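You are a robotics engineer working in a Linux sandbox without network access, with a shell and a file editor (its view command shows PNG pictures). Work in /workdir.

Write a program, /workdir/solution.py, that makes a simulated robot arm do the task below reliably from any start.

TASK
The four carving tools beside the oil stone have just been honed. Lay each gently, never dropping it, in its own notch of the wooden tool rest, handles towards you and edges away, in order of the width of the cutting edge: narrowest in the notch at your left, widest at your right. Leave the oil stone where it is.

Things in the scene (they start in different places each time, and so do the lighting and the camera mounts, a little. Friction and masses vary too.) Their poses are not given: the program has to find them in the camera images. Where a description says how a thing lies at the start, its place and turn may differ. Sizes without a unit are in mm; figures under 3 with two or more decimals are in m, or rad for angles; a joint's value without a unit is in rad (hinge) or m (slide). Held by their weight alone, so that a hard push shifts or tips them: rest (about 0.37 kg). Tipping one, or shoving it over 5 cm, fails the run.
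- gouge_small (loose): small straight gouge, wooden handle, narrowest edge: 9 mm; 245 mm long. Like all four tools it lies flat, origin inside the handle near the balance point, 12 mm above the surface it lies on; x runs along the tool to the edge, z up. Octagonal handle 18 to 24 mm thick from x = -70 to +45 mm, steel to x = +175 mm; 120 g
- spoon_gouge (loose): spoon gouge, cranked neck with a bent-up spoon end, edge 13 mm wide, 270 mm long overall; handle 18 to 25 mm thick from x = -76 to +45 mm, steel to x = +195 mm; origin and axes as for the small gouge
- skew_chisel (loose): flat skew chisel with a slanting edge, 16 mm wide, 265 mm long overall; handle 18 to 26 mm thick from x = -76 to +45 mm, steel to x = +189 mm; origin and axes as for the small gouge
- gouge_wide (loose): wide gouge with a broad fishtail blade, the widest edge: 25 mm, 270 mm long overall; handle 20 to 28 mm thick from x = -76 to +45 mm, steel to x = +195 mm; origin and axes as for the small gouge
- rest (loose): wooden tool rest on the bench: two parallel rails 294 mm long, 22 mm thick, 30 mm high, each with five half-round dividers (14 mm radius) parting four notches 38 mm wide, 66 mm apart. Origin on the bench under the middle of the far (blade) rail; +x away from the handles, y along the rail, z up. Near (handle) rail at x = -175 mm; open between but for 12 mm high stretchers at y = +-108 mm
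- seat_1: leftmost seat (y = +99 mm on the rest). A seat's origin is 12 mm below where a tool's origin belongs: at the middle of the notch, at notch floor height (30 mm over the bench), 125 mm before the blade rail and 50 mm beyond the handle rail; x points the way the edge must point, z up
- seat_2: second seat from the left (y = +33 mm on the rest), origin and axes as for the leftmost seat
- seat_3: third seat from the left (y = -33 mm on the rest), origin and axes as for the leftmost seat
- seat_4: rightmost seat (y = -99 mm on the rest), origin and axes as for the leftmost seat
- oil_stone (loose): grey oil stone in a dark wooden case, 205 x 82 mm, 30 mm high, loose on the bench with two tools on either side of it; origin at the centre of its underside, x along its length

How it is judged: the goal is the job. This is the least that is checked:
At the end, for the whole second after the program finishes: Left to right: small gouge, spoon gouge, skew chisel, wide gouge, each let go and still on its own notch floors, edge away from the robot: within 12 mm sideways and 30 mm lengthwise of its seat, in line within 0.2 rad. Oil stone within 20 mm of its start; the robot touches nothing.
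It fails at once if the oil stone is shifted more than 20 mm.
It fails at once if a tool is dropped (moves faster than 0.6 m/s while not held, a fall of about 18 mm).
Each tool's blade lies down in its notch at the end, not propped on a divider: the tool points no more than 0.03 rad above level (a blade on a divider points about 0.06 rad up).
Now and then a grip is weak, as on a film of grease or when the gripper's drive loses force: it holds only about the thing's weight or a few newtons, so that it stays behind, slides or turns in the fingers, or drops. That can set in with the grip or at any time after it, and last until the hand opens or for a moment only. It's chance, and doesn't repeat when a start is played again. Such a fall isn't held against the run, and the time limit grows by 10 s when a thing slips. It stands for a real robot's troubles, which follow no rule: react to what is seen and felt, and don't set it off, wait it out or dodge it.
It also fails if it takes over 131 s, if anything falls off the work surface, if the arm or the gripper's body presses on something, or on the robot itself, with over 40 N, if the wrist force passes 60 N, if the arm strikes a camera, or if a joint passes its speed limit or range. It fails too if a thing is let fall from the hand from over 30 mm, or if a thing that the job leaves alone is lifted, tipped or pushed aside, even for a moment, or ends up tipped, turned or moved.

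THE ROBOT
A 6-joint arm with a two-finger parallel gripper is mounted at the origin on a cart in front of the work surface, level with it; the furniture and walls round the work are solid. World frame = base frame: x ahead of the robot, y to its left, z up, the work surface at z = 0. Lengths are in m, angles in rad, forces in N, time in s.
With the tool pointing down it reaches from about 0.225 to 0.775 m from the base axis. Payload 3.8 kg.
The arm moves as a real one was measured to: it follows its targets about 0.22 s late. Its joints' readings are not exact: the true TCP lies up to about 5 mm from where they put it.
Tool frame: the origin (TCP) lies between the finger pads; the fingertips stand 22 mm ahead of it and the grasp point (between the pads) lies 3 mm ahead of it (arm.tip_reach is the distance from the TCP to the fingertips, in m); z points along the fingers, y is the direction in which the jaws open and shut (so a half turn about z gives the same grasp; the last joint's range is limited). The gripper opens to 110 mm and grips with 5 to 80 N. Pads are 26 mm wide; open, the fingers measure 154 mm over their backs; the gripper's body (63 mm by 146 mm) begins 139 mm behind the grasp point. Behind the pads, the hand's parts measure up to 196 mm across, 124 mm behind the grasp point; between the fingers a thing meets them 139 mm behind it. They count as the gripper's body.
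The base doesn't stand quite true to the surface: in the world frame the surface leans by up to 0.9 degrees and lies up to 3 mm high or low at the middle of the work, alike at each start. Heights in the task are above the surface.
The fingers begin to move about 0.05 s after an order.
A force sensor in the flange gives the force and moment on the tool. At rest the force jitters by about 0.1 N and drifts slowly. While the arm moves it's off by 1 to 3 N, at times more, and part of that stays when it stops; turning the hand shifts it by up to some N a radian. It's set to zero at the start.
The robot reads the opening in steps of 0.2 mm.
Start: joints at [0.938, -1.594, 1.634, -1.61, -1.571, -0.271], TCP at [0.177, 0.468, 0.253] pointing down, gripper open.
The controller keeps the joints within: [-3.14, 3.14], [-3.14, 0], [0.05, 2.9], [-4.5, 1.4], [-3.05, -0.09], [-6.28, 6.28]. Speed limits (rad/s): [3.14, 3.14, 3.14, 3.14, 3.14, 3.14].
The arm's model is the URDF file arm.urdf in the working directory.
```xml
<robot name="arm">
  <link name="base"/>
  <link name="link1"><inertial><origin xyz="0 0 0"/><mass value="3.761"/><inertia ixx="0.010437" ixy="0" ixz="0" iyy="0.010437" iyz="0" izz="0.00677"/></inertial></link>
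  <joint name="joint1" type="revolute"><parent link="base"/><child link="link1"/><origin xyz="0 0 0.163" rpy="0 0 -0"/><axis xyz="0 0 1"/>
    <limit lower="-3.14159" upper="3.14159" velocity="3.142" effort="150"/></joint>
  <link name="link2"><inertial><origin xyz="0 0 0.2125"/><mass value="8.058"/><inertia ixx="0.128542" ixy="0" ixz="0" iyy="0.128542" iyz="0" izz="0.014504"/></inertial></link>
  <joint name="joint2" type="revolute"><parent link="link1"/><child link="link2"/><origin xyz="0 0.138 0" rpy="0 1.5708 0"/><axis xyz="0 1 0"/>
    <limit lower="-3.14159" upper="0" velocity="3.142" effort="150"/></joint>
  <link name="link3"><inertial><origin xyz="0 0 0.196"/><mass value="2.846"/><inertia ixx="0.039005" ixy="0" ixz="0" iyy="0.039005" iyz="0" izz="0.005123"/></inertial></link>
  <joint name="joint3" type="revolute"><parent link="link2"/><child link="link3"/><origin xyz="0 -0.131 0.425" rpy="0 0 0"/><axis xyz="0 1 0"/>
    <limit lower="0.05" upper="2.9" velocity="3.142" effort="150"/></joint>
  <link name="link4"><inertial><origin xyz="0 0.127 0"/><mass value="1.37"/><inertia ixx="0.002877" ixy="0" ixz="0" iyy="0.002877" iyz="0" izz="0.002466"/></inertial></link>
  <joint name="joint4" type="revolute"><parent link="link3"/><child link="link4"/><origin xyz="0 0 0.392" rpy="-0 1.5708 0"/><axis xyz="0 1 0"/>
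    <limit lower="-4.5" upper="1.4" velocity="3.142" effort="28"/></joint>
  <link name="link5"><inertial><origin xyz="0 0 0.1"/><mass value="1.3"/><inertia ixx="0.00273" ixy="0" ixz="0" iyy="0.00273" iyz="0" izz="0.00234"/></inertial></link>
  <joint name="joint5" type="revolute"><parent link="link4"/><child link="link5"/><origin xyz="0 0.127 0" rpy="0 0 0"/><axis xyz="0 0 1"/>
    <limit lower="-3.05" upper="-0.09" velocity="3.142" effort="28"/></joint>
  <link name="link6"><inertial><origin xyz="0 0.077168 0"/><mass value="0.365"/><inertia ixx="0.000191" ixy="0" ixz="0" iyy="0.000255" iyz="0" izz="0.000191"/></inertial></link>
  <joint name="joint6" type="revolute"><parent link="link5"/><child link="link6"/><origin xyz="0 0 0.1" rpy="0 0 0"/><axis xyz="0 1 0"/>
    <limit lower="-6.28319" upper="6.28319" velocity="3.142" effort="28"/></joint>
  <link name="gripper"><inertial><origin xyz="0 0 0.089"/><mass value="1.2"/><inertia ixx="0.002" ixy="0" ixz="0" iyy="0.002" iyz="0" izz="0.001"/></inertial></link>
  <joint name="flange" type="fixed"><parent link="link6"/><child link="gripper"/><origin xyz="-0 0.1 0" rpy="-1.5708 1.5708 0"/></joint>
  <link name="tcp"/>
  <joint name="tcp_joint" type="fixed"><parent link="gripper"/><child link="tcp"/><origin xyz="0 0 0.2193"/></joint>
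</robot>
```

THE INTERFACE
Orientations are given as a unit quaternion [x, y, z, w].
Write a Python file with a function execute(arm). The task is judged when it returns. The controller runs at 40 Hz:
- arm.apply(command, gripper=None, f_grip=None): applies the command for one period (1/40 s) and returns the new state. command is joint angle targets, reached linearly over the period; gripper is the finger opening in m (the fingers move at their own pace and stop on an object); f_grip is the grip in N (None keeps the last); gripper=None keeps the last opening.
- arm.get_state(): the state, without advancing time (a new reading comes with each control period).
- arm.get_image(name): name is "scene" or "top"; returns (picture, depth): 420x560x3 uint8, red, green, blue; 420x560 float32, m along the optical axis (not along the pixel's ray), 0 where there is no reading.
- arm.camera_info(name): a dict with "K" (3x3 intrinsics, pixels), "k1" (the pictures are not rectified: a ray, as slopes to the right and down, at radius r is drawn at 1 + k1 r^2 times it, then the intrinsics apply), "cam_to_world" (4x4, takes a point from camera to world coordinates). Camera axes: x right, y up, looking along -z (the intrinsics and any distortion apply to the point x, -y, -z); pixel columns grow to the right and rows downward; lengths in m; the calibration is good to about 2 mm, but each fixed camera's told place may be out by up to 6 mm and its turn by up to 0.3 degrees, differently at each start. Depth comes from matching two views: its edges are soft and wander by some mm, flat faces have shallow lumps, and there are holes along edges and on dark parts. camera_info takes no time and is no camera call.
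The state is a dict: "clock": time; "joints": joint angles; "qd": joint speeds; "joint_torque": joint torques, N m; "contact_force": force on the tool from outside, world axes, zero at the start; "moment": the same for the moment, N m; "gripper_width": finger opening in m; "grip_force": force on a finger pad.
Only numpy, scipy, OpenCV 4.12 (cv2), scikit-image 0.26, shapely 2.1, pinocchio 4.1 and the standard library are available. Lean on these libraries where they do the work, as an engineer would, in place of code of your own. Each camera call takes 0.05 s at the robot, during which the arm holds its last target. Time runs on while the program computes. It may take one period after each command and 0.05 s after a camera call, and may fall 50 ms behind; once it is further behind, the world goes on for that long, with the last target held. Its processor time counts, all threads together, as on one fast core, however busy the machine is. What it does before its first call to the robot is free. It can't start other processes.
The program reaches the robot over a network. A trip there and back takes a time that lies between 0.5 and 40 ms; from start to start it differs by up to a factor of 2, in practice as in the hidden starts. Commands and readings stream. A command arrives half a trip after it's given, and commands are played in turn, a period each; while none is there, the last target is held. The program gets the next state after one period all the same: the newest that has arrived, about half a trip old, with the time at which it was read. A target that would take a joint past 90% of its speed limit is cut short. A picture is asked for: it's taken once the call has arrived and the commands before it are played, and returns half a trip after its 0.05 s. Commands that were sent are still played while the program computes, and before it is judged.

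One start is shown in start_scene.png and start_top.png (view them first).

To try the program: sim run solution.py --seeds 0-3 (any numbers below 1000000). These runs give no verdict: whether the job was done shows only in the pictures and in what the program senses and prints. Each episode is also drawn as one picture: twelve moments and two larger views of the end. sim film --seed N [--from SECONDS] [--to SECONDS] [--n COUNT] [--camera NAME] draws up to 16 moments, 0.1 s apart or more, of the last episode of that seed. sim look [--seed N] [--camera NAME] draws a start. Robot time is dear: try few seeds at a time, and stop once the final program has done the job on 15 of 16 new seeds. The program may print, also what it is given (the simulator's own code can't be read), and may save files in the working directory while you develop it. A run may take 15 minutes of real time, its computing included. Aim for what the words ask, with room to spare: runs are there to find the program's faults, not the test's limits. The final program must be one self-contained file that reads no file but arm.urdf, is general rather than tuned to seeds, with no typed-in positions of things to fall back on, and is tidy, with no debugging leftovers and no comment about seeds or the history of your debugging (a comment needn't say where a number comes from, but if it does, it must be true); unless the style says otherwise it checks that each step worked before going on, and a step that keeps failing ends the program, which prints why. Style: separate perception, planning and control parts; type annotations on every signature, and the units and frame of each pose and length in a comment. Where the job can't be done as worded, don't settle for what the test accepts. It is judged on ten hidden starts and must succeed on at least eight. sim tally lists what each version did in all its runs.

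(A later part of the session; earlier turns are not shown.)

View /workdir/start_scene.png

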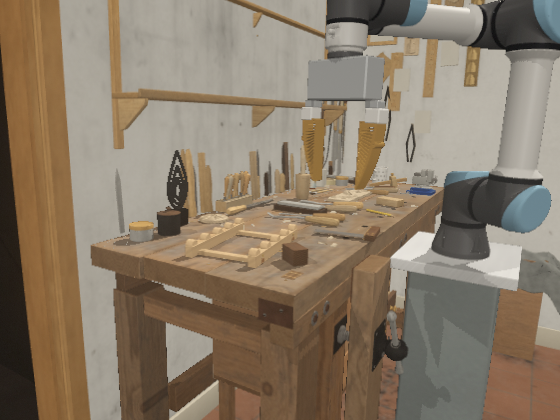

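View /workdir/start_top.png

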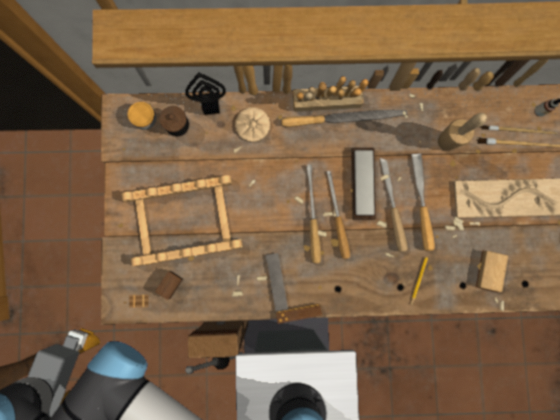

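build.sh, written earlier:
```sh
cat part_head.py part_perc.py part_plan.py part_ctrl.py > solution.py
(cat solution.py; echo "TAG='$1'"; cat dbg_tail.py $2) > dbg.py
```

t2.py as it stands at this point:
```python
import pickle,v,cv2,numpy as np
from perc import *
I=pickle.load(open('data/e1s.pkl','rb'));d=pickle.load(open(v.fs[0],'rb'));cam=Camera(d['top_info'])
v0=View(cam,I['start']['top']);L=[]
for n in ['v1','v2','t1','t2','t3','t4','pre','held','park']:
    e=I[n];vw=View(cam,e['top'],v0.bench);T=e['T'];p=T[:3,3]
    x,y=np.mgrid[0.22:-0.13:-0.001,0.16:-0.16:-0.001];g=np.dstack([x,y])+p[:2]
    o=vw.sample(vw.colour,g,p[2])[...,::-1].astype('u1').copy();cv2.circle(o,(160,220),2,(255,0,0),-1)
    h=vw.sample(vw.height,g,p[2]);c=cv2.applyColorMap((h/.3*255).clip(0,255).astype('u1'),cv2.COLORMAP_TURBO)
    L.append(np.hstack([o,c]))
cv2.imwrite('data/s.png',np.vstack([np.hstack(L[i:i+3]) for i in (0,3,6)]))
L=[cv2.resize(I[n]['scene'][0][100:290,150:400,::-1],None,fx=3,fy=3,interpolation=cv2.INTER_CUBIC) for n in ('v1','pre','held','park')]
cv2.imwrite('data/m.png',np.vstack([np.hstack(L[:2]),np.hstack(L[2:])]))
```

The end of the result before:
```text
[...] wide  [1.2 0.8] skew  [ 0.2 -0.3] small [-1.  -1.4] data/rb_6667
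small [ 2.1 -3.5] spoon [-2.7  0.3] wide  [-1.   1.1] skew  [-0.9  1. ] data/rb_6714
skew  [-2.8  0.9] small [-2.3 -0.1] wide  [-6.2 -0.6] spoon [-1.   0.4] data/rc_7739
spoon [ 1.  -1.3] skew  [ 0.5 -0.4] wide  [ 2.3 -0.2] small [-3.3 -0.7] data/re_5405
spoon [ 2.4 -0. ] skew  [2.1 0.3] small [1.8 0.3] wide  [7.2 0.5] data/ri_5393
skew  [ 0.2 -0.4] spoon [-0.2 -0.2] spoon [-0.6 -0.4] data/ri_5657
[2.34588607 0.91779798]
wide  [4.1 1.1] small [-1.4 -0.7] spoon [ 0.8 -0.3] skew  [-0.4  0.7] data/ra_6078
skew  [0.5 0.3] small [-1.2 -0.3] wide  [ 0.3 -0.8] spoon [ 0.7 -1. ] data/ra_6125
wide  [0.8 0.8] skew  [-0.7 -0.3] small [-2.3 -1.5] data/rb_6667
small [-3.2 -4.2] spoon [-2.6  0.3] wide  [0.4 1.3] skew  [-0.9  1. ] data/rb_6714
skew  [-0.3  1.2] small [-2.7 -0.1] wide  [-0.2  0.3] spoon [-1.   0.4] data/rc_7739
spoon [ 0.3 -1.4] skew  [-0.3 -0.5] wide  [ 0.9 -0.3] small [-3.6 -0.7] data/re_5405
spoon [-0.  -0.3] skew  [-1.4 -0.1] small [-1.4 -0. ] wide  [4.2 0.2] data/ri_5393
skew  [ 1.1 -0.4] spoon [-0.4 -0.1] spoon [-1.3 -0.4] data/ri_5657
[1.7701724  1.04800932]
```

```bash
cd /workdir; awk 'length>120' solution.py; grep -n "colour\|print" solution.py; sim run solution.py --seeds 209,400,401,402 | grep -v drawn
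```

```text
117:        self.colour = 1 + np.mean([picture for picture, _ in frames], axis=0, dtype=np.float32)
126:        tone = np.log(self.colour / np.median(self.colour[in_reach & (np.abs(self.height) < 0.002)], axis=0))
517:        footprint = pose.to_world(np.arange(-0.018, 0.0181, 0.003)[:, None], np.r_[-finger, finger][None, :])
518:        clutter = float(view.sample(heights, footprint, tool.height).max())
729:                print(f"{kind.name}: {mishap}")
734:            print(f"{kind.name}: in its notch, {along:+.0f} mm along, {across:+.1f} mm across, "
828:            print(f"{kind.name}: poor grip, {1000 * robot.width:.1f} mm wide at {robot.grip_force:.1f} N")
851:            print(f"{hold.kind.name}: the grip changed, to {1000 * robot.width:.1f} mm at {robot.grip_force:.1f} N")
917:            print(f"{hold.kind.name}: the rails were not felt, though the hand went below their level")
947:    """Do the job, or print why it cannot be finished."""
951:        print(f"Stopped: {error}")
seed 209: ran (80.81 s, 4.48 s of it while the program computed)
  peaks (forces smoothed over 0.04 s; joint_speed as a share of its limit): {'wrist_N': 11.04, 'joint_speed': 0.46}
  printed:
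    small gouge: in its notch, -0 mm along, -4.2 mm across, turned +0.024 rad
    spoon gouge: in its notch, +3 mm along, -1.2 mm across, turned +0.003 rad
    skew chisel: in its notch, -4 mm along, -0.3 mm across, turned -0.004 rad
    wide gouge: in its notch, +1 mm along, +0.6 mm across, turned +0.002 rad
seed 400: ran (91.07 s, 4.37 s of it while the program computed)
  peaks (forces smoothed over 0.04 s; joint_speed as a share of its limit): {'wrist_N': 10.23, 'joint_speed': 0.52}
  printed:
    small gouge: the grip changed, to 19.7 mm at 8.4 N
    skew chisel: poor grip, 21.9 mm wide at 4.2 N
    small gouge: in its notch, +1 mm along, -2.3 mm across, turned +0.020 rad
    spoon gouge: in its notch, +2 mm along, -0.0 mm across, turned +0.006 rad
    skew chisel: in its notch, +3 mm along, +1.3 mm across, turned -0.010 rad
    wide gouge: in its notch, +4 mm along, +4.1 mm across, turned -0.015 rad
seed 401: ran (83.95 s, 5.18 s of it while the program computed)
  peaks (forces smoothed over 0.04 s; joint_speed as a share of its limit): {'wrist_N': 9.64, 'joint_speed': 0.54}
  printed:
    small gouge: in its notch, +3 mm along, +0.4 mm across, turned +0.000 rad
    spoon gouge: in its notch, +1 mm along, -0.4 mm across, turned -0.006 rad
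    skew chisel: in its notch, +2 mm along, +0.8 mm across, turned -0.003 rad
    wide gouge: in its notch, +2 mm along, -1.5 mm across, turned +0.006 rad
seed 402: ran (83.43 s, 4.94 s of it while the program computed)
  peaks (forces smoothed over 0.04 s; joint_speed as a share of its limit): {'wrist_N': 9.63, 'joint_speed': 0.5}
  printed:
    skew chisel: the grip changed, to 19.3 mm at 25.0 N
    small gouge: in its notch, +4 mm along, -3.6 mm across, turned +0.014 rad
    spoon gouge: in its notch, -0 mm along, -1.4 mm across, turned +0.010 rad
    skew chisel: in its notch, +0 mm along, -0.4 mm across, turned -0.006 rad
    wide gouge: in its notch, -0 mm along, +1.8 mm across, turned -0.006 rad
4 run
```

```bash
cd /workdir; sim run solution.py --seeds 403-408 | grep -v drawn
```

```bash
cd /workdir; sed -n '1,530p' solution.py
```

```text
seed 403: ran (84.93 s, 4.7 s of it while the program computed)
  peaks (forces smoothed over 0.04 s; joint_speed as a share of its limit): {'wrist_N': 10.43, 'joint_speed': 0.5}
  printed:
    spoon gouge: the grip changed, to 18.2 mm at 25.0 N
    small gouge: in its notch, -1 mm along, -2.4 mm across, turned +0.010 rad
    spoon gouge: in its notch, +2 mm along, -1.0 mm across, turned +0.009 rad
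    skew chisel: in its notch, -2 mm along, -0.2 mm across, turned -0.005 rad
    wide gouge: in its notch, -1 mm along, +0.9 mm across, turned +0.002 rad
seed 404: ran (82.56 s, 4.66 s of it while the program computed)
  peaks (forces smoothed over 0.04 s; joint_speed as a share of its limit): {'wrist_N': 11.7, 'joint_speed': 0.54}
  printed:
    small gouge: in its notch, -3 mm along, -2.1 mm across, turned +0.009 rad
    spoon gouge: in its notch, +1 mm along, +0.4 mm across, turned -0.010 rad
    skew chisel: in its notch, -1 mm along, +0.9 mm across, turned -0.007 rad
    wide gouge: in its notch, +1 mm along, -0.0 mm across, turned -0.004 rad
seed 405: ran (86.46 s, 4.32 s of it while the program computed)
  peaks (forces smoothed over 0.04 s; joint_speed as a share of its limit): {'wrist_N': 10.99, 'joint_speed': 0.48}
  printed:
    small gouge: in its notch, +2 mm along, -1.4 mm across, turned +0.012 rad
    spoon gouge: in its notch, +2 mm along, +1.8 mm across, turned -0.000 rad
    skew chisel: in its notch, -1 mm along, +0.8 mm across, turned -0.004 rad
    wide gouge: in its notch, -0 mm along, +2.5 mm across, turned -0.000 rad
seed 406: ran (87.22 s, 5.02 s of it while the program computed)
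  peaks (forces smoothed over 0.04 s; joint_speed as a share of its limit): {'wrist_N': 10.56, 'joint_speed': 0.55}
  printed:
    small gouge: in its notch, -3 mm along, +0.2 mm across, turned +0.003 rad
    spoon gouge: in its notch, -2 mm along, -0.0 mm across, turned -0.007 rad
    skew chisel: in its notch, -1 mm along, +0.3 mm across, turned -0.007 rad
    wide gouge: in its notch, -1 mm along, +1.4 mm across, turned -0.011 rad
seed 407: ran (85.23 s, 4.92 s of it while the program computed)
  peaks (forces smoothed over 0.04 s; joint_speed as a share of its limit): {'wrist_N': 12.25, 'joint_speed': 0.54}
  printed:
    small gouge: in its notch, -0 mm along, -1.7 mm across, turned +0.004 rad
    spoon gouge: in its notch, +1 mm along, +0.2 mm across, turned -0.016 rad
    skew chisel: in its notch, +1 mm along, -0.5 mm across, turned -0.004 rad
    wide gouge: in its notch, +1 mm along, +0.9 mm across, turned -0.008 rad
seed 408: ran (85.98 s, 4.35 s of it while the program computed)
  peaks (forces smoothed over 0.04 s; joint_speed as a share of its limit): {'wrist_N': 9.98, 'joint_speed': 0.54}
  printed:
    small gouge: in its notch, +1 mm along, -2.1 mm across, turned +0.005 rad
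    spoon gouge: in its notch, +3 mm along, -0.1 mm across, turned -0.007 rad
    skew chisel: in its notch, -1 mm along, +0.6 mm across, turned -0.010 rad
    wide gouge: in its notch, +4 mm along, -1.7 mm across, turned -0.001 rad
6 run
```

```text
"""Lay four carving tools in their notches of the tool rest, narrowest edge at the left.

Lengths are in m, angles in rad, forces in N, times in s. The frames are:
  seen frame   the world frame as the top camera's (slightly wrong) calibration tells it;
  robot frame  the world frame as the joint readings tell it;
  tool frame   origin in a carving tool's handle, x towards the edge;
  rest frame   origin under the middle of the blade rail, x away from the handles.
A Pose2 is always in the seen frame and a HandPose in the robot frame.
A "height" is measured up from the bench top. A "yaw" turns about z, from x towards y.
"""
from __future__ import annotations

import itertools
from dataclasses import dataclass, replace
from typing import Any, Callable

import cv2
import numpy as np
import pinocchio as pin
from scipy import ndimage, optimize, special, stats
from scipy.spatial.transform import Rotation

cv2.setNumThreads(1)
Array = np.ndarray


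class TaskError(Exception):
    """A step failed and the job cannot go on."""


@dataclass(frozen=True)
class ToolKind:
    name: str
    edge_width: float  # m
    tip_x: float  # m, tool frame: where the steel ends
    seat_y: float  # m, rest frame: middle of its notch


KINDS = (
    ToolKind("small gouge", 0.009, 0.175, 0.099),
    ToolKind("spoon gouge", 0.013, 0.195, 0.033),
    ToolKind("skew chisel", 0.016, 0.189, -0.033),
    ToolKind("wide gouge", 0.025, 0.195, -0.099),
)
FERRULE_X = 0.045  # m, tool frame: where the handle ends and the steel begins
BUTT_X = -0.076  # m, tool frame
BALANCE_X = -0.005  # m, tool frame: about where a tool balances
AXIS_HEIGHT = 0.012  # m, of a tool's origin over what it lies on
BLADE_DIP = 0.003  # m, by which the blade of a lying tool is lower than its origin
SEAT_X = -0.125  # m, rest frame
RAIL_X = (0.0, -0.175)  # m, rest frame
RAIL_HEIGHT = 0.030  # m
DIVIDER_RADIUS = 0.014  # m
NOTCH_PITCH = 0.066  # m
REACH = (0.225, 0.775)  # m from the base axis, hand pointing down


def heading(yaw: float) -> Array:
    """Unit vector (x, y) at the given yaw, rad."""
    return np.array([np.cos(yaw), np.sin(yaw)])


def wrap(angle: float) -> float:
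    """The same angle within +-pi, rad."""
    return (angle + np.pi) % (2 * np.pi) - np.pi


@dataclass(frozen=True)
class Pose2:
    """A thing's place on the bench, seen frame."""
    xy: Array  # m
    yaw: float  # rad

    def to_world(self, x: Any, y: Any) -> Array:
        """Points (x, y) of the thing's own frame, m -> (..., 2) in the seen frame, m."""
        x, y = np.broadcast_arrays(x, y)
        return self.xy + x[..., None] * heading(self.yaw) + y[..., None] * heading(self.yaw + np.pi / 2)

    def to_local(self, xy: Array) -> Array:
        """Points (..., 2) of the seen frame, m -> the thing's own frame, m."""
        return (xy - self.xy) @ np.column_stack([heading(self.yaw), heading(self.yaw + np.pi / 2)])

    def moved(self, dx: float, dy: float, dyaw: float = 0.0) -> Pose2:
        """This pose shifted by (dx, dy), m in its own frame, and turned by dyaw, rad."""
        return Pose2(self.to_world(dx, dy), wrap(self.yaw + dyaw))


# ------------------------------------------------------------------ perception

class Camera:
    """Pinhole camera with radial distortion."""

    def __init__(self, info: dict[str, Any]) -> None:
        self.matrix = np.array(info["K"], float)
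        self.k1 = float(info["k1"])
        to_world = np.array(info["cam_to_world"], float)
        self.origin = to_world[:3, 3]  # m, seen frame
        self.axes = to_world[:3, :3] * [1, -1, -1]  # columns: right, down, ahead
        pixels = np.mgrid[:420, :560][::-1].reshape(2, -1).T.astype(float)
        slopes = cv2.undistortPoints(pixels[:, None], self.matrix, np.array([self.k1, 0, 0, 0]))
        self.rays = cv2.convertPointsToHomogeneous(slopes).reshape(420, 560, 3) @ self.axes.T

    def project(self, points: Array) -> Array:
        """Points (..., 3), m in the seen frame -> pixels (..., 2) as (column, row)."""
        local = (points - self.origin) @ self.axes
        slopes = local[..., :2] / local[..., 2:]
        slopes = slopes * (1 + self.k1 * (slopes ** 2).sum(-1, keepdims=True))
        return (slopes * np.diag(self.matrix)[:2] + self.matrix[:2, 2]).astype(np.float32)


class View:
    """The mean of a few top pictures, read off at given places and heights over the bench."""

    def __init__(self, camera: Camera, frames: list[tuple[Array, Array]], bench: Array | None = None) -> None:
        """bench: the plane z = a x + b y + c as (a, b, c), m in the seen frame; fitted if None."""
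        self.camera = camera
        self.colour = 1 + np.mean([picture for picture, _ in frames], axis=0, dtype=np.float32)
        depths = np.array([depth for _, depth in frames])
        count = (depths > 0).sum(0)
        depth = depths.sum(0) / np.maximum(count, 1)
        nearest = ndimage.distance_transform_edt(count == 0, return_distances=False, return_indices=True)
        self.points = camera.origin + camera.rays * depth[tuple(nearest)][..., None]  # m, seen frame
        self.bench = self._fit_bench() if bench is None else bench
        self.height = np.maximum(self.points[..., 2] - self.bench_z(self.points[..., :2]), -0.003).astype(np.float32)
        in_reach = np.hypot(self.points[..., 0], self.points[..., 1]) < REACH[1]
        tone = np.log(self.colour / np.median(self.colour[in_reach & (np.abs(self.height) < 0.002)], axis=0))
        # Steel is bluer than the bench and the handles, in light and shadow alike; brightness counts for little.
        self.steel = tone[..., 2] - tone[..., 0] + 0.12 * tone[..., 2]

    def _fit_bench(self) -> Array:
        """The bench plane (a, b, c) within the arm's reach, m in the seen frame."""
        points = self.points[::2, ::2].reshape(-1, 3)
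        radius = np.hypot(points[:, 0], points[:, 1])
        points = points[(points[:, 0] > REACH[0]) & (radius < REACH[1])]
        design = np.column_stack([points[:, :2], np.ones(len(points))])
        plane = np.zeros(3)
        for band in (0.025, 0.01, 0.005, 0.003, 0.003):
            near = np.abs(design @ plane - points[:, 2]) < band
            if near.sum() < 500:
                raise TaskError("the bench top is not to be seen")
            plane = np.linalg.lstsq(design[near], points[near, 2], rcond=None)[0]
        return plane

    def bench_z(self, xy: Array) -> Array:
        """z of the bench top at (..., 2), m in the seen frame."""
        return xy @ self.bench[:2] + self.bench[2]

    def sample(self, image: Array, xy: Array, height: Any) -> Array:
        """The image's values at a grid (rows, columns, 2) of places, m in the seen frame, at a height, m."""
        pixels = self.camera.project(np.dstack([xy, self.bench_z(xy) + height]))
        return cv2.remap(image, pixels, None, cv2.INTER_LINEAR, borderMode=cv2.BORDER_REPLICATE)

    def unhidden(self, xy: Array, height: float) -> Array:
        """Which rows of a grid of places (m, seen frame) at a height (m) the arm does not come between."""
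        return self.sample(cv2.dilate(self.height, np.ones((5, 5))), xy, height).max(axis=1) < height + 0.1


@dataclass(frozen=True)
class SeenTool:
    pose: Pose2  # of the tool's origin, seen frame
    height: float  # m, of the tool's origin
    tip_x: float  # m, tool frame
    edge_width: float  # m, of the steel near the edge
    mid_width: float  # m, of the steel over MID_BLADE


MID_BLADE = (0.115, 0.17)  # m, tool frame: a stretch that the hand does not hide
STEEL_LEVEL = 0.15  # of View.steel: blades lie above this, wooden handles below
DEPTH_BLUR = 0.0052  # m, standard deviation by which the depth picture smears edges
CELL = 0.003  # m, of the maps that are searched
SEARCH_CELLS = 420  # along each side of those maps, enough to span the reach


def search_grid(yaw: float) -> Array:
    """A square grid (n, n, 2) over the arm's reach, m in the seen frame; rows advance along yaw, rad."""
    steps = (np.arange(SEARCH_CELLS) - SEARCH_CELLS / 2) * CELL
    return Pose2(np.array([np.mean(REACH), 0.0]), yaw).to_world(steps[:, None], steps[None, :])


def turned(plan: Array, yaw: float) -> Array:
    """A map over search_grid(0), resampled over search_grid(yaw)."""
    middle = (SEARCH_CELLS / 2, SEARCH_CELLS / 2)
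    return cv2.warpAffine(plan, cv2.getRotationMatrix2D(middle, -np.degrees(yaw), 1.0), plan.shape)


def cell_pose(row: float, column: float, yaw: float) -> Pose2:
    """The pose of a cell of search_grid(yaw)."""
    middle = Pose2(np.array([np.mean(REACH), 0.0]), yaw)
    return middle.moved((row - SEARCH_CELLS / 2) * CELL, (column - SEARCH_CELLS / 2) * CELL)


def rest_height(local: Array) -> Array:
    """Height of the rest, m, at points (..., 2), m in the rest frame."""
    x, y = local[..., 0], local[..., 1]
    on_rail = (np.minimum(np.abs(x - RAIL_X[0]), np.abs(x - RAIL_X[1])) < 0.011) & (np.abs(y) < 0.147)
    on_stretcher = (np.abs(np.abs(y) - 0.108) < 0.010) & (x < RAIL_X[0]) & (x > RAIL_X[1])
    from_divider = y - NOTCH_PITCH * np.round(y / NOTCH_PITCH)
    divider = np.sqrt(np.maximum(DIVIDER_RADIUS ** 2 - from_divider ** 2, 0))
    return np.where(on_rail, RAIL_HEIGHT + divider, 0.012 * on_stretcher).astype(np.float32)


def find_rest(view: View) -> Pose2:
    """The pose of the rest, by matching its shape to the heights."""
    plan = np.clip(view.sample(view.height, search_grid(0.0), RAIL_HEIGHT), 0, 0.05)
    rows, columns = np.mgrid[-70:13, -58:59]
    template = cv2.GaussianBlur(rest_height(np.dstack([rows, columns]) * CELL), (0, 0), 1.5)
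    matches = []
    for yaw in np.arange(-0.8, 0.81, 0.05):
        heights = turned(plan, yaw)
        # The normalised score means nothing on flat ground, so a match must be about as tall as the rest, too.
        tall = cv2.matchTemplate(heights, template, cv2.TM_CCOEFF) > 0.5 * template.var() * template.size
        _, score, _, (column, row) = cv2.minMaxLoc(cv2.matchTemplate(heights, template, cv2.TM_CCOEFF_NORMED) * tall)
        matches.append((score, cell_pose(row + 70, column + 58, yaw)))
    score, pose = max(matches, key=lambda match: match[0])
    if score < 0.4:
        raise TaskError("the tool rest is not to be seen")
    return refine_rest(view, refine_rest(view, pose))


def refine_rest(view: View, pose: Pose2) -> Pose2:
    """Draw the rest at a rough pose as the camera would see it, and fit that drawing to the heights."""
    x, y = np.mgrid[-0.205:0.030:0.001, -0.175:0.175:0.001]
    local = np.dstack([x, y])
    rise = view.camera.origin[2] - view.bench_z(pose.xy) - RAIL_HEIGHT
    slope = (pose.to_local(view.camera.origin[:2]) - local) / rise
    drawing = np.zeros(x.shape, np.float32)
    for level in np.arange(0.001, 0.045, 0.002):
        drawing[rest_height(local + slope * (level - RAIL_HEIGHT)) >= level] = level + 0.001
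    drawing = cv2.GaussianBlur(drawing, (0, 0), DEPTH_BLUR / 0.001)[::2, ::2]
    x, y = x[::2, ::2], y[::2, ::2]

    def misfit(p: Array) -> Array:
        """p: shift (m, m) and turn (rad) in the rest frame, gain, and height offset (m)."""
        seen = view.sample(view.height, pose.moved(*p[:3]).to_world(x, y), RAIL_HEIGHT)
        return (seen - p[3] * drawing - p[4]).ravel()

    def slopes(p: Array) -> Array:
        """Central differences of misfit, over steps wide enough to bridge the pixels."""
        steps = np.diag([0.001, 0.001, 0.007, 0.1, 0.001])
        return np.column_stack([(misfit(p + s) - misfit(p - s)) / (2 * s.sum()) for s in steps])

    fit = optimize.least_squares(misfit, [0, 0, 0, 1, 0], slopes, loss="cauchy", f_scale=0.004,
                                 x_scale=[0.001, 0.001, 0.007, 0.1, 0.001], max_nfev=8)
    return pose.moved(*fit.x[:3])


def ridge(plan: Array, cells: int) -> Array:
    """How far each cell stands above the higher of the two that many columns to either side."""
    return plan - np.maximum(np.roll(plan, cells, 1), np.roll(plan, -cells, 1))


def mean_along(plan: Array, start: float, end: float) -> Array:
    """For each cell, the mean from start to end (m) ahead of it along the rows."""
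    length = round((end - start) / CELL) | 1
    return np.roll(cv2.blur(plan, (1, length)), -round((start + end) / 2 / CELL), 0)


def tool_candidates(view: View) -> list[Pose2]:
    """Rough poses, best first, of whatever looks like a raised wooden handle with a steel blade ahead."""
    grid = search_grid(0.0)
    heights = cv2.GaussianBlur(view.sample(view.height, grid, 0.025), (0, 0), 1.0)
    steel = view.sample(view.steel, grid, 0.025)
    best = np.zeros_like(heights)
    best_yaw = np.zeros_like(heights)
    for yaw in np.arange(0, np.pi, np.pi / 45):
        h, s = turned(heights, yaw), turned(steel, yaw)
        handle = np.clip(ridge(h, 7) / 0.012, 0, 1)
        blade = np.clip(ridge(s, 6) / 0.15, 0, 1)
        for sign in (1, -1):
            shaft = mean_along(blade, *sorted((sign * FERRULE_X, sign * 0.17)))
            grip = mean_along(handle * (1 - blade), *sorted((sign * -0.07, sign * FERRULE_X)))
            score = turned(shaft * grip, -yaw)
            best_yaw[score > best] = yaw if sign > 0 else yaw - np.pi
            best = np.maximum(best, score)
    radius = np.hypot(grid[..., 0], grid[..., 1])
    peaks = (best == ndimage.maximum_filter(best, 9)) & (best > 0.2) & (radius > REACH[0]) & (radius < REACH[1])
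    order = np.argsort(-best[peaks])[:16]
    return [Pose2(xy, float(yaw)) for xy, yaw in zip(grid[peaks][order], best_yaw[peaks][order])]


def blade_middle(y: Array, steel: Array) -> float:
    """Middle, m, of the blade in a cut across it (steel values at places y, m); NaN if there is none."""
    peak = np.argmax(np.where(np.abs(y) < 0.014, steel, -np.inf))
    contrast = steel[peak] - np.percentile(steel, 40)
    runs, _ = ndimage.label(steel > steel[peak] - 0.4 * contrast)
    run = y[runs == runs[peak]]
    if contrast < 0.06 or np.ptp(run) > 0.032:
        return np.nan
    # Each edge lies half way between the steel and what is seen on that side of it.
    edges = []
    for rough, outward in ((run[0], -1), (run[-1], 1)):
        places = rough + outward * np.linspace(-0.004, 0.006, 21)
        values = np.minimum.accumulate(np.interp(places, y, steel))
        edges.append(np.interp(-(values[0] + values[-1]) / 2, -values, places))
    return float(np.mean(edges))


def blade_line(view: View, pose: Pose2, height: float, span: tuple[float, float]) -> tuple[Pose2, float]:
    """Centre a rough pose on the steel seen over span (m along the tool) at a height, m.

    Returns the better pose and the share of the span over which steel lies on its line.
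    """
    x, y = np.arange(*span, 0.002), np.arange(-0.035, 0.0351, 0.0005)
    strip = view.sample(view.steel, pose.to_world(x[:, None], y[None, :]), height)
    middles = np.array([blade_middle(y, cut) for cut in strip])
    found = np.isfinite(middles)
    if found.sum() < 8:
        return pose, 0.0
    x, middles = x[found], middles[found]
    slope, _, _, _ = stats.theilslopes(middles, x)
    offset = np.median(middles - slope * x)
    on_line = np.abs(middles - slope * x - offset) < 0.002
    return pose.moved(0, offset, np.arctan(slope)), on_line.sum() / len(found)


def handle_height(view: View, pose: Pose2) -> float:
    """Height, m, of the origin of a tool that lies at a rough pose."""
    grid = pose.to_world(np.arange(-0.03, 0.031, 0.003)[:, None], np.arange(-0.012, 0.0121, 0.003)[None, :])
    return max(AXIS_HEIGHT, float(np.median(view.sample(view.height, grid, 0.025).max(axis=1))) - 0.010)


def has_handle(view: View, pose: Pose2, height: float) -> bool:
    """Whether raised wood lies all along the handle of a tool at this pose and height (m)."""
    y = np.arange(-0.024, 0.0241, 0.003)
    grid = pose.to_world(np.arange(-0.06, 0.036, 0.003)[:, None], y[None, :])
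    heights, steel = view.sample(view.height, grid, height), view.sample(view.steel, grid, height)
    middle = len(y) // 2
    raised = heights[:, middle] - heights.min(axis=1) > 0.007
    wooden = steel[:, middle] < STEEL_LEVEL
    return bool(np.mean(raised & wooden & (heights[:, middle] > height - 0.004)) > 0.7)


def steel_step(view: View, pose: Pose2, height: float, span: tuple[float, float], sign: int) -> float:
    """Where within span (m along the tool) the steel begins (sign 1) or ends (sign -1), at a height, m."""
    x = np.arange(*span, 0.001)
    line = pose.to_world(np.r_[x, np.arange(*MID_BLADE, 0.002)][:, None], np.array([[0.0, -0.021, 0.021]]))
    cuts, blade = np.split(view.sample(view.steel, line, height), [len(x)])
    # A blade is as steely as its middle part and, unlike steel that lies across it, steelier than a flank.
    level = np.maximum(np.median(blade[:, 0]) - 0.11, cuts[:, 1:].min(axis=1) + 0.06)
    votes = np.clip(cuts[:, 0] - level, -0.08, 0.08)
    inset = 0.002  # m: the blur puts the change of vote about this far inside the steel
    return float(x[np.argmin(sign * np.cumsum(votes))]) - sign * inset


def steel_width(view: View, pose: Pose2, height: float, span: tuple[float, float]) -> float:
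    """Width, m, of the steel over span (m along the tool) at a height, m."""
    x, y = np.arange(*span, 0.002), np.arange(-0.025, 0.0251, 0.0005)
    across = np.median(view.sample(view.steel, pose.to_world(x[:, None], y[None, :]), height), axis=0)
    half = (across[np.abs(y) < 0.008].max() + np.median(across[np.abs(y) > 0.019])) / 2
    return 0.0005 * float(np.sum(across[np.abs(y) < 0.019] > half))


def measure_tool(view: View, pose: Pose2) -> SeenTool | None:
    """Refine a rough pose and measure the blade; None unless it is a handle with a blade."""
    height = handle_height(view, pose)
    level = height - BLADE_DIP
    for _ in range(2):
        pose, share = blade_line(view, pose, level, (0.055, 0.17))
        pose = pose.moved(steel_step(view, pose, height, (0.0, 0.09), 1) - FERRULE_X, 0)
    tip_x = steel_step(view, pose, level, (0.15, 0.25), -1)
    shaft = pose.to_world(np.arange(0.055, tip_x - 0.005, 0.002)[:, None], np.zeros((1, 1)))
    steely = np.median(view.sample(view.steel, shaft, level)) > STEEL_LEVEL
    if share < 0.5 or not steely or not has_handle(view, pose, height):
        return None
    return SeenTool(pose, height, tip_x, steel_width(view, pose, level, (tip_x - 0.04, tip_x - 0.01)),
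                    steel_width(view, pose, level, MID_BLADE))


def find_tools(view: View) -> list[SeenTool]:
    """Every wooden-handled steel tool within reach whose blade can be made out."""
    tools: list[SeenTool] = []
    for rough in tool_candidates(view):
        tool = measure_tool(view, rough)
        # A handle has but one blade: of two finds that share a handle, the better comes first.
        if tool and not any(np.all(np.abs(other.pose.to_local(tool.pose.xy)) < (0.08, 0.016)) for other in tools):
            tools.append(tool)
    return tools


def find_stray_handle(view: View, before: Array, known: list[SeenTool], last: SeenTool) -> SeenTool | None:
    """A fallen tool whose blade is lost against what it lies on, found by its handle alone.

    before: picture of the lowest heights seen earlier, m. known: the other tools.
    last: the tool as it was last seen; it is taken to point the nearer way to that.
    """
    grid = search_grid(0.0)
    risen = view.sample((view.height - before) * (view.height < 0.09), grid, 0.035)
    radius = np.hypot(grid[..., 0], grid[..., 1])
    risen[(radius < REACH[0] + 0.1) | (radius > REACH[1])] = 0
    for tool in known:
        local = tool.pose.to_local(grid)
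        risen[(np.abs(local[..., 1]) < 0.016) & (local[..., 0] > BUTT_X - 0.01) & (local[..., 0] < tool.tip_x)] = 0
    risen = np.clip(cv2.GaussianBlur(risen, (0, 0), 1.0), 0, 0.03)
    wooden = (view.sample(view.steel, grid, 0.035) < STEEL_LEVEL).astype(np.float32)
    matches = []
    for yaw in last.pose.yaw + np.arange(-np.pi / 2, np.pi / 2, np.pi / 60):
        handle = np.clip(ridge(turned(risen, yaw), 7), -0.005, 0.018) * turned(wooden, yaw)
        scores = cv2.blur(mean_along(handle, BUTT_X, FERRULE_X), (3, 1))
        _, score, _, (column, row) = cv2.minMaxLoc(scores)
        matches.append((score, cell_pose(row, column, yaw)))
    score, pose = max(matches, key=lambda match: match[0])
    return replace(last, pose=pose, height=handle_height(view, pose)) if score > 0.009 else None


def held_blade_height(view: View, pose: Pose2, height: float, width: float) -> float | None:
    """Height, m, of the middle of a blade of that width (m) that should be level at this pose and height (m).

    None if the arm hides it.
    """
    y = np.arange(-0.03, 0.0301, 0.001)
    grid = pose.to_world(np.arange(*MID_BLADE, 0.002)[:, None], y[None, :])
    shown = view.unhidden(grid, height)
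    if shown.mean() < 0.5:
        return None
    strip = view.sample(view.height, grid, height)[shown]
    peak = strip[:, np.abs(y) < 0.016].max(axis=1)
    ground = np.minimum((strip[:, y < 0].min(axis=1) + strip[:, y > 0].min(axis=1)) / 2, peak)
    # The depth picture blends a narrow blade with what lies under it, and misses it in places.
    share = special.erf(max(width, 0.011) / (2 * np.sqrt(2) * DEPTH_BLUR))
    return float(np.percentile(ground + (peak - ground) / share, 80))


def held_tool_pose(view: View, pose: Pose2, height: float, tip_x: float) -> Pose2 | None:
    """True pose of a held tool expected at pose and height (m), from the blade that juts out under the hand."""
    x = np.arange(FERRULE_X + 0.01, MID_BLADE[0], 0.002)
    shown = view.unhidden(pose.to_world(x[:, None], np.linspace(-0.016, 0.016, 9)[None, :]), height)
    start = x[~shown].max(initial=x[0])
    for _ in range(2):
        pose, share = blade_line(view, pose, height - BLADE_DIP, (start, tip_x - 0.008))
    if share < 0.5:
        return None
    return pose.moved(steel_step(view, pose, height - BLADE_DIP, (tip_x - 0.035, tip_x + 0.035), -1) - tip_x, 0)


def hand_parts(opening: float) -> list[Array]:
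    """Corners, m in the TCP frame, of convex parts that outline the hand at an opening, m."""
    parts = [[(x, y, z) for x in (-0.0315, 0.0315) for y in (-0.073, 0.073) for z in (-0.136, -0.2)]]
    for side in (-1, 1):
        parts.append([(x, side * (opening / 2 + y), z) for x in (-0.013, 0.013)
                      for z, thickness in ((0.022, 0.005), (-0.04, 0.026), (-0.136, 0.040)) for y in (0, thickness)])
    return [np.array(part) for part in parts]


def find_hand(view: View, tcp: pin.SE3, opening: float) -> Array:
    """Shift (x, y), m, from where the joints put the tilted hand (tcp, robot frame) to where it is seen."""
    steps = np.arange(-0.14, 0.14, 0.001)
    grid = Pose2(tcp.translation[:2], 0.0).to_world(steps[:, None], steps[None, :])
    heights = view.sample(view.height, grid, tcp.translation[2] - view.bench_z(grid))
    top, bottom = ndimage.maximum_filter(heights, 15), ndimage.minimum_filter(heights, 15)
    outline = (heights > 0.06) & ((bottom > 0.06) | (heights > (top + bottom) / 2))
    drawing = np.zeros(heights.shape, np.uint8)
    for part in hand_parts(opening):
        rays = part @ tcp.rotation.T + tcp.translation - view.camera.origin
        xy = view.camera.origin[:2] + rays[:, :2] / rays[:, 2:] * (tcp.translation[2] - view.camera.origin[2])
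        cells = np.round((xy - grid[0, 0]) / 0.001).astype(np.int32)
        cv2.fillConvexPoly(drawing, cv2.convexHull(cells[:, ::-1].copy()), 1)
    margin = 25  # cells of 1 mm
    scores = cv2.matchTemplate(outline.astype(np.float32), drawing[margin:-margin, margin:-margin].astype(np.float32),
                               cv2.TM_CCOEFF_NORMED)
    _, score, _, (column, row) = cv2.minMaxLoc(scores)
    if score < 0.75:
        raise TaskError("the hand is not to be seen where the joints put it")
    return (np.array([row, column]) - margin) * 0.001


# -------------------------------------------------------------------- planning

@dataclass(frozen=True)
class Grasp:
    pose: Pose2  # of the TCP, seen frame, x along the tool
    along: float  # m, tool frame: where the handle is gripped
    opening: float  # m, on the way down
    clutter: float  # m, height of the highest thing under the fingers


def identify(tools: list[SeenTool], expected: dict[ToolKind, SeenTool]) -> dict[ToolKind, SeenTool]:
    """Match tools to kinds by the width and length of the steel and by where each kind was last seen."""
    cost = np.zeros((len(KINDS), len(tools)))
    for i, kind in enumerate(KINDS):
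        for j, tool in enumerate(tools):
            misfit = np.hypot((tool.edge_width - kind.edge_width) / 0.003, (tool.tip_x - kind.tip_x) / 0.007)
            stayed = kind in expected and np.linalg.norm(tool.pose.xy - expected[kind].pose.xy) < 0.015
            cost[i, j] = min(misfit, 4.0) - 4.0 * stayed
    return {KINDS[i]: tools[j] for i, j in zip(*optimize.linear_sum_assignment(cost)) if cost[i, j] < 4.0}


def seat_pose(rest: Pose2, kind: ToolKind) -> Pose2:
    """Where the origin of this kind of tool belongs."""
    return rest.moved(SEAT_X, kind.seat_y)


def is_seated(tool: SeenTool, seat: Pose2, kind: ToolKind) -> bool:
    """Whether the tool lies in its notch on both rails, clear of the dividers."""
    along, across = seat.to_local(tool.pose.xy)
    across_at_blade_rail = seat.to_local(tool.pose.to_world(-SEAT_X, 0.0))[1]
    room = (NOTCH_PITCH - 2 * DIVIDER_RADIUS - kind.edge_width) / 2
    return bool(abs(along) < 0.018 and abs(across) < 0.008 and abs(across_at_blade_rail) < room
                and abs(wrap(tool.pose.yaw - seat.yaw)) < 0.12 and tool.height > RAIL_HEIGHT)


def next_kind(tools: dict[ToolKind, SeenTool], rest: Pose2, handled: ToolKind | None) -> ToolKind | None:
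    """The tool to move next: the one last handled, else one that lies on something, else the nearest to the rest."""
    waiting = [kind for kind, tool in tools.items() if not is_seated(tool, seat_pose(rest, kind), kind)]
    return min(waiting, default=None, key=lambda kind: (
        kind != handled, tools[kind].height < 2 * AXIS_HEIGHT, np.linalg.norm(tools[kind].pose.xy - rest.xy)))


def plan_grasp(view: View, tool: SeenTool) -> Grasp:
    """A grip on the handle, as near the balance point as leaves the fingers room."""
    heights = cv2.GaussianBlur(view.height, (0, 0), 0.8)
    options = []
    for off_balance, aside, opening in itertools.product(
            (0.0, -0.01, 0.01, -0.02, 0.02, -0.035), (0.0, -0.004, 0.004), (0.052, 0.044, 0.036)):
        along = BALANCE_X + off_balance
        pose = tool.pose.moved(along, aside)
        finger = opening / 2 + np.arange(0.0, 0.0141, 0.002)
        footprint = pose.to_world(np.arange(-0.018, 0.0181, 0.003)[:, None], np.r_[-finger, finger][None, :])
        clutter = float(view.sample(heights, footprint, tool.height).max())
        blocked = max(0.0, clutter - (tool.height - 0.005))
        cost = blocked + 0.1 * abs(off_balance) + 0.3 * abs(aside) - 0.2 * opening
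        options.append((cost, Grasp(pose, along, opening, clutter)))
    return min(options, key=lambda option: option[0])[1]


# --------------------------------------------------------------------- control

PERIOD = 0.025  # s
SETTLE = 0.35  # s, for the arm to catch up with its targets
JOINT_LIMITS = np.array([[-3.14, 3.14], [-3.14, 0], [0.05, 2.9], [-4.5, 1.4], [-3.05, -0.09], [-6.28, 6.28]])  # rad
JOINT_SPEED = 1.8  # rad/s, the most that is planned
```

```bash
cd /workdir; sim run solution.py --seeds 409-415; sim tally | tail -5
```

```text
seed 409: ran (84.13 s, 4.87 s of it while the program computed)
  peaks (forces smoothed over 0.04 s; joint_speed as a share of its limit): {'wrist_N': 11.43, 'joint_speed': 0.55}
  printed:
    small gouge: in its notch, +3 mm along, -1.2 mm across, turned +0.007 rad
    spoon gouge: in its notch, +0 mm along, -0.3 mm across, turned -0.003 rad
    skew chisel: in its notch, -0 mm along, -0.2 mm across, turned -0.003 rad
    wide gouge: in its notch, +2 mm along, -1.1 mm across, turned +0.007 rad
seed 410: ran (84.53 s, 4.37 s of it while the program computed)
  peaks (forces smoothed over 0.04 s; joint_speed as a share of its limit): {'wrist_N': 11.23, 'joint_speed': 0.54}
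  printed:
    small gouge: in its notch, -1 mm along, -2.3 mm across, turned +0.006 rad
    spoon gouge: in its notch, -3 mm along, -1.0 mm across, turned -0.002 rad
    skew chisel: in its notch, -4 mm along, -0.3 mm across, turned -0.000 rad
    wide gouge: in its notch, -2 mm along, +0.1 mm across, turned -0.008 rad
seed 411: ran (86.98 s, 4.79 s of it while the program computed)
  peaks (forces smoothed over 0.04 s; joint_speed as a share of its limit): {'wrist_N': 10.03, 'joint_speed': 0.49}
  printed:
    wide gouge: poor grip, 23.4 mm wide at 10.5 N
    small gouge: in its notch, -1 mm along, -1.9 mm across, turned +0.010 rad
    spoon gouge: in its notch, +2 mm along, +0.1 mm across, turned -0.002 rad
    skew chisel: in its notch, -1 mm along, -0.4 mm across, turned -0.000 rad
    wide gouge: in its notch, -1 mm along, +2.1 mm across, turned -0.009 rad
seed 412: ran (86.75 s, 4.9 s of it while the program computed)
  peaks (forces smoothed over 0.04 s; joint_speed as a share of its limit): {'wrist_N': 9.57, 'joint_speed': 0.54}
  printed:
    small gouge: in its notch, -2 mm along, +0.4 mm across, turned -0.005 rad
    spoon gouge: in its notch, +2 mm along, -0.4 mm across, turned +0.001 rad
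    skew chisel: in its notch, +1 mm along, +0.5 mm across, turned -0.004 rad
    wide gouge: in its notch, +2 mm along, +2.0 mm across, turned -0.010 rad
seed 413: ran (87.12 s, 4.98 s of it while the program computed)
  peaks (forces smoothed over 0.04 s; joint_speed as a share of its limit): {'wrist_N': 11.01, 'joint_speed': 0.54}
  printed:
    spoon gouge: poor grip, 21.8 mm wide at 2.6 N
    small gouge: in its notch, -2 mm along, -1.8 mm across, turned +0.009 rad
    spoon gouge: in its notch, -0 mm along, -0.3 mm across, turned -0.011 rad
    skew chisel: in its notch, +0 mm along, -0.4 mm across, turned +0.007 rad
    wide gouge: in its notch, +2 mm along, +0.7 mm across, turned -0.007 rad
seed 414: ran (84.53 s, 4.93 s of it while the program computed)
  peaks (forces smoothed over 0.04 s; joint_speed as a share of its limit): {'wrist_N': 10.51, 'joint_speed': 0.54}
  printed:
    small gouge: in its notch, -0 mm along, +0.7 mm across, turned -0.002 rad
    spoon gouge: in its notch, +1 mm along, +0.4 mm across, turned -0.007 rad
    skew chisel: in its notch, +2 mm along, +0.5 mm across, turned -0.003 rad
    wide gouge: in its notch, +3 mm along, +1.9 mm across, turned -0.014 rad
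seed 415: ran (81.16 s, 4.62 s of it while the program computed)
  peaks (forces smoothed over 0.04 s; joint_speed as a share of its limit): {'wrist_N': 10.75, 'joint_speed': 0.54}
  printed:
    small gouge: in its notch, +2 mm along, -2.2 mm across, turned +0.006 rad
    spoon gouge: in its notch, +1 mm along, -0.1 mm across, turned -0.007 rad
    skew chisel: in its notch, -0 mm along, +1.3 mm across, turned -0.004 rad
    wide gouge: in its notch, +4 mm along, +1.3 mm across, turned -0.011 rad
seed 409 drawn, picture: /workdir/pics/film_91_409.png
seed 410 drawn, picture: /workdir/pics/film_91_410.png
seed 411 drawn, picture: /workdir/pics/film_91_411.png
seed 412 drawn, picture: /workdir/pics/film_91_412.png
seed 413 drawn, picture: /workdir/pics/film_91_413.png
seed 414 drawn, picture: /workdir/pics/film_91_414.png
seed 415 drawn, picture: /workdir/pics/film_91_415.png
7 run
version 10, dbg.py: 1 runs, on seeds 205; peak wrist force 0 N, highest fall 0 mm, largest shift of a thing to be left alone 0 mm
version 11, dbg.py: 1 runs, on seeds 209; peak wrist force 13 N, highest fall 0 mm, largest shift of a thing to be left alone 0 mm
version 12, grab.py: 40 runs, on seeds 300-339; peak wrist force 0 N, highest fall 0 mm, largest shift of a thing to be left alone 0 mm
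version 13, dbg.py: 2 runs, on seeds 205,209; peak wrist force 12 N, highest fall 0 mm, largest shift of a thing to be left alone 0 mm
version 14, solution.py as it stands: 17 runs, on seeds 209,400-415; peak wrist force 12 N, highest fall 0 mm, largest shift of a thing to be left alone 0 mm
```

```bash
cd /workdir; python3 -c "
import cv2,glob,numpy as np
L=[]
for s in range(400,416):
    im=cv2.imread(glob.glob(f'pics/film_*_{s}.png')[0]);o=im[815:985,110:520].copy();o=cv2.resize(o,None,fx=1.25,fy=1.25,interpolation=cv2.INTER_CUBIC);cv2.putText(o,str(s),(3,16),0,.55,(0,255,255),2);L.append(o)
cv2.imwrite('data/s.png',np.vstack([np.hstack(L[i:i+4]) for i in range(0,16,4)]))"; sim tally | head -10; python3 -m py_compile solution.py; grep -n -i "seed\|debug\|pickle" solution.py
```

View /workdir/data/s.png

```text
versions 1-2: 8 runs
version 3, exp1.py: 1 runs, on seeds 1; peak wrist force 24 N, highest fall 0 mm, largest shift of a thing to be left alone 0 mm
version 4, dbg.py: 2 runs, on seeds 2-3; peak wrist force 10 N, highest fall 0 mm, largest shift of a thing to be left alone 0 mm
version 5, dbg.py: 2 runs, on seeds 4-5; peak wrist force 10 N, highest fall 3 mm, largest shift of a thing to be left alone 0 mm
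version 6, dbg.py: 2 runs, on seeds 6-7; peak wrist force 12 N, highest fall 0 mm, largest shift of a thing to be left alone 0 mm
version 7, solution.py: 4 runs, on seeds 100-103; peak wrist force 13 N, highest fall 0 mm, largest shift of a thing to be left alone 0 mm
version 8, dbg.py: 1 runs, on seeds 103; peak wrist force 11 N, highest fall 0 mm, largest shift of a thing to be left alone 0 mm
version 9, solution.py: 10 runs, on seeds 200-209; peak wrist force 12 N, highest fall 0 mm, largest shift of a thing to be left alone 0 mm
version 10, dbg.py: 1 runs, on seeds 205; peak wrist force 0 N, highest fall 0 mm, largest shift of a thing to be left alone 0 mm
version 11, dbg.py: 1 runs, on seeds 209; peak wrist force 13 N, highest fall 0 mm, largest shift of a thing to be left alone 0 mm
```

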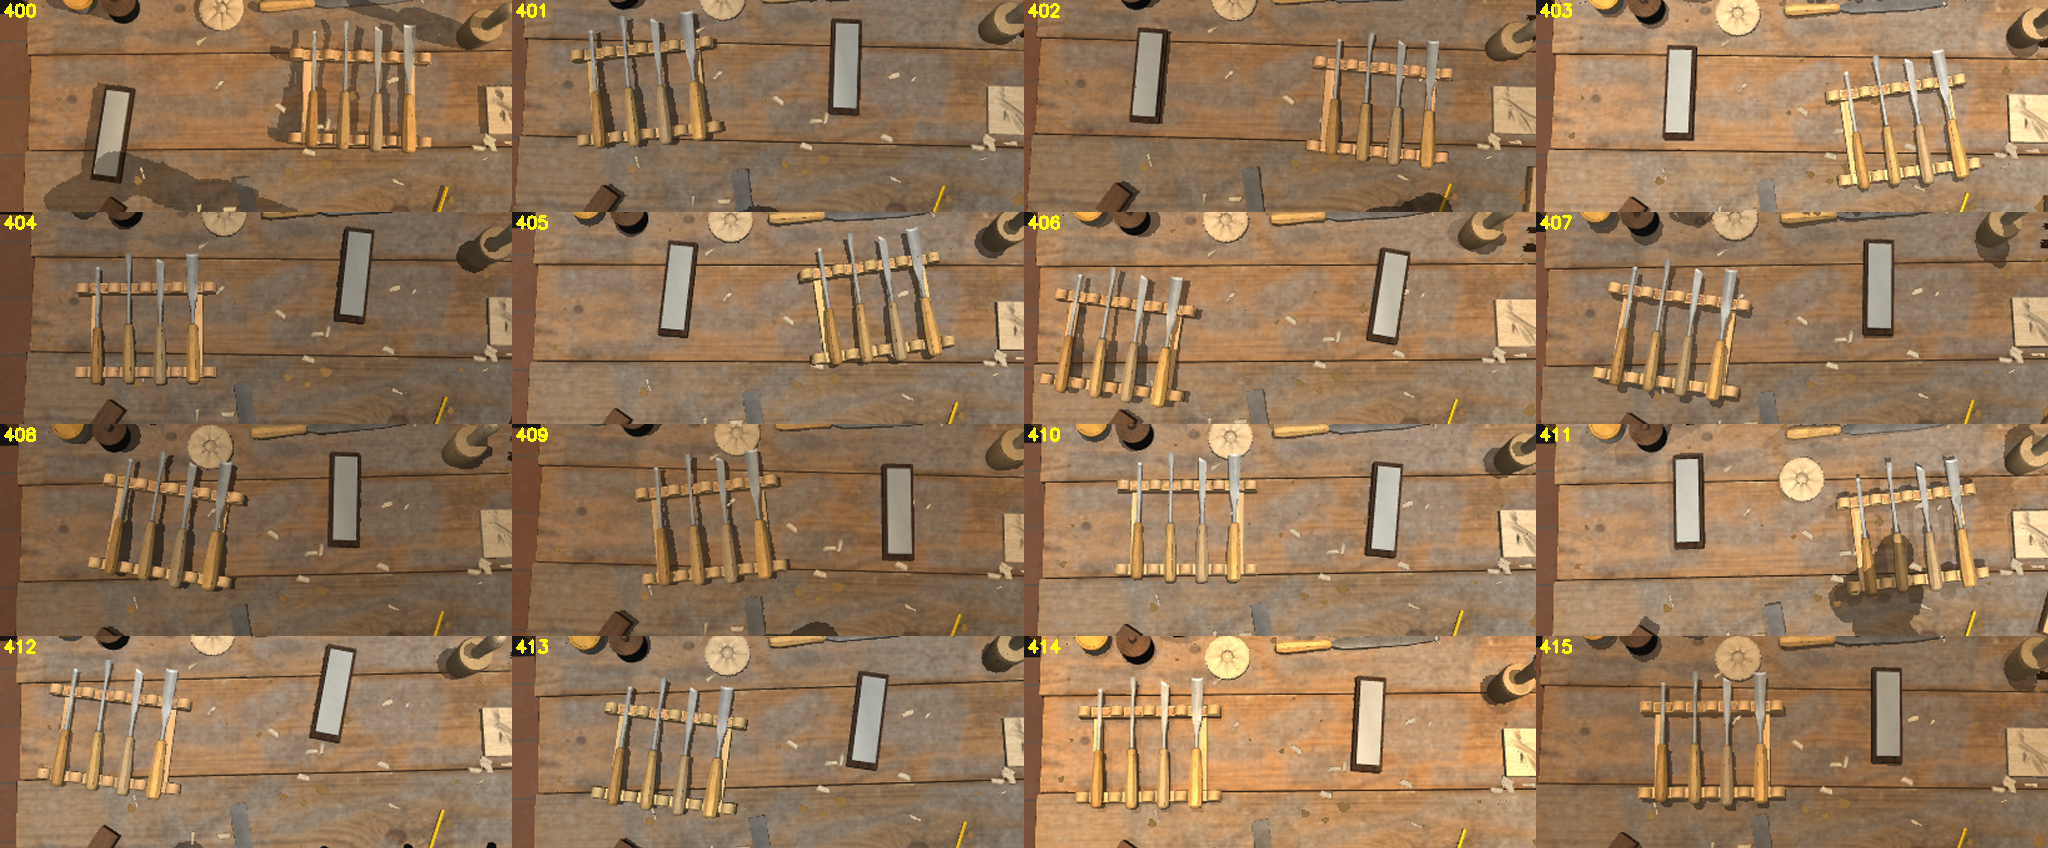

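```bash
cd /workdir; rm -rf data __pycache__ part_*.py t[0-9]*.py dbg*.py exp1*.py grab.py v.py p1.py perc.py pl.py salv.py sv.py gl.py hook.py odd.py x.py build.sh; ls; sim tally | tail -1
```

```text
arm.urdf
pics
solution.py
start_scene.png
start_top.png
version 14, solution.py as it stands: 17 runs, on seeds 209,400-415; peak wrist force 12 N, highest fall 0 mm, largest shift of a thing to be left alone 0 mm
```

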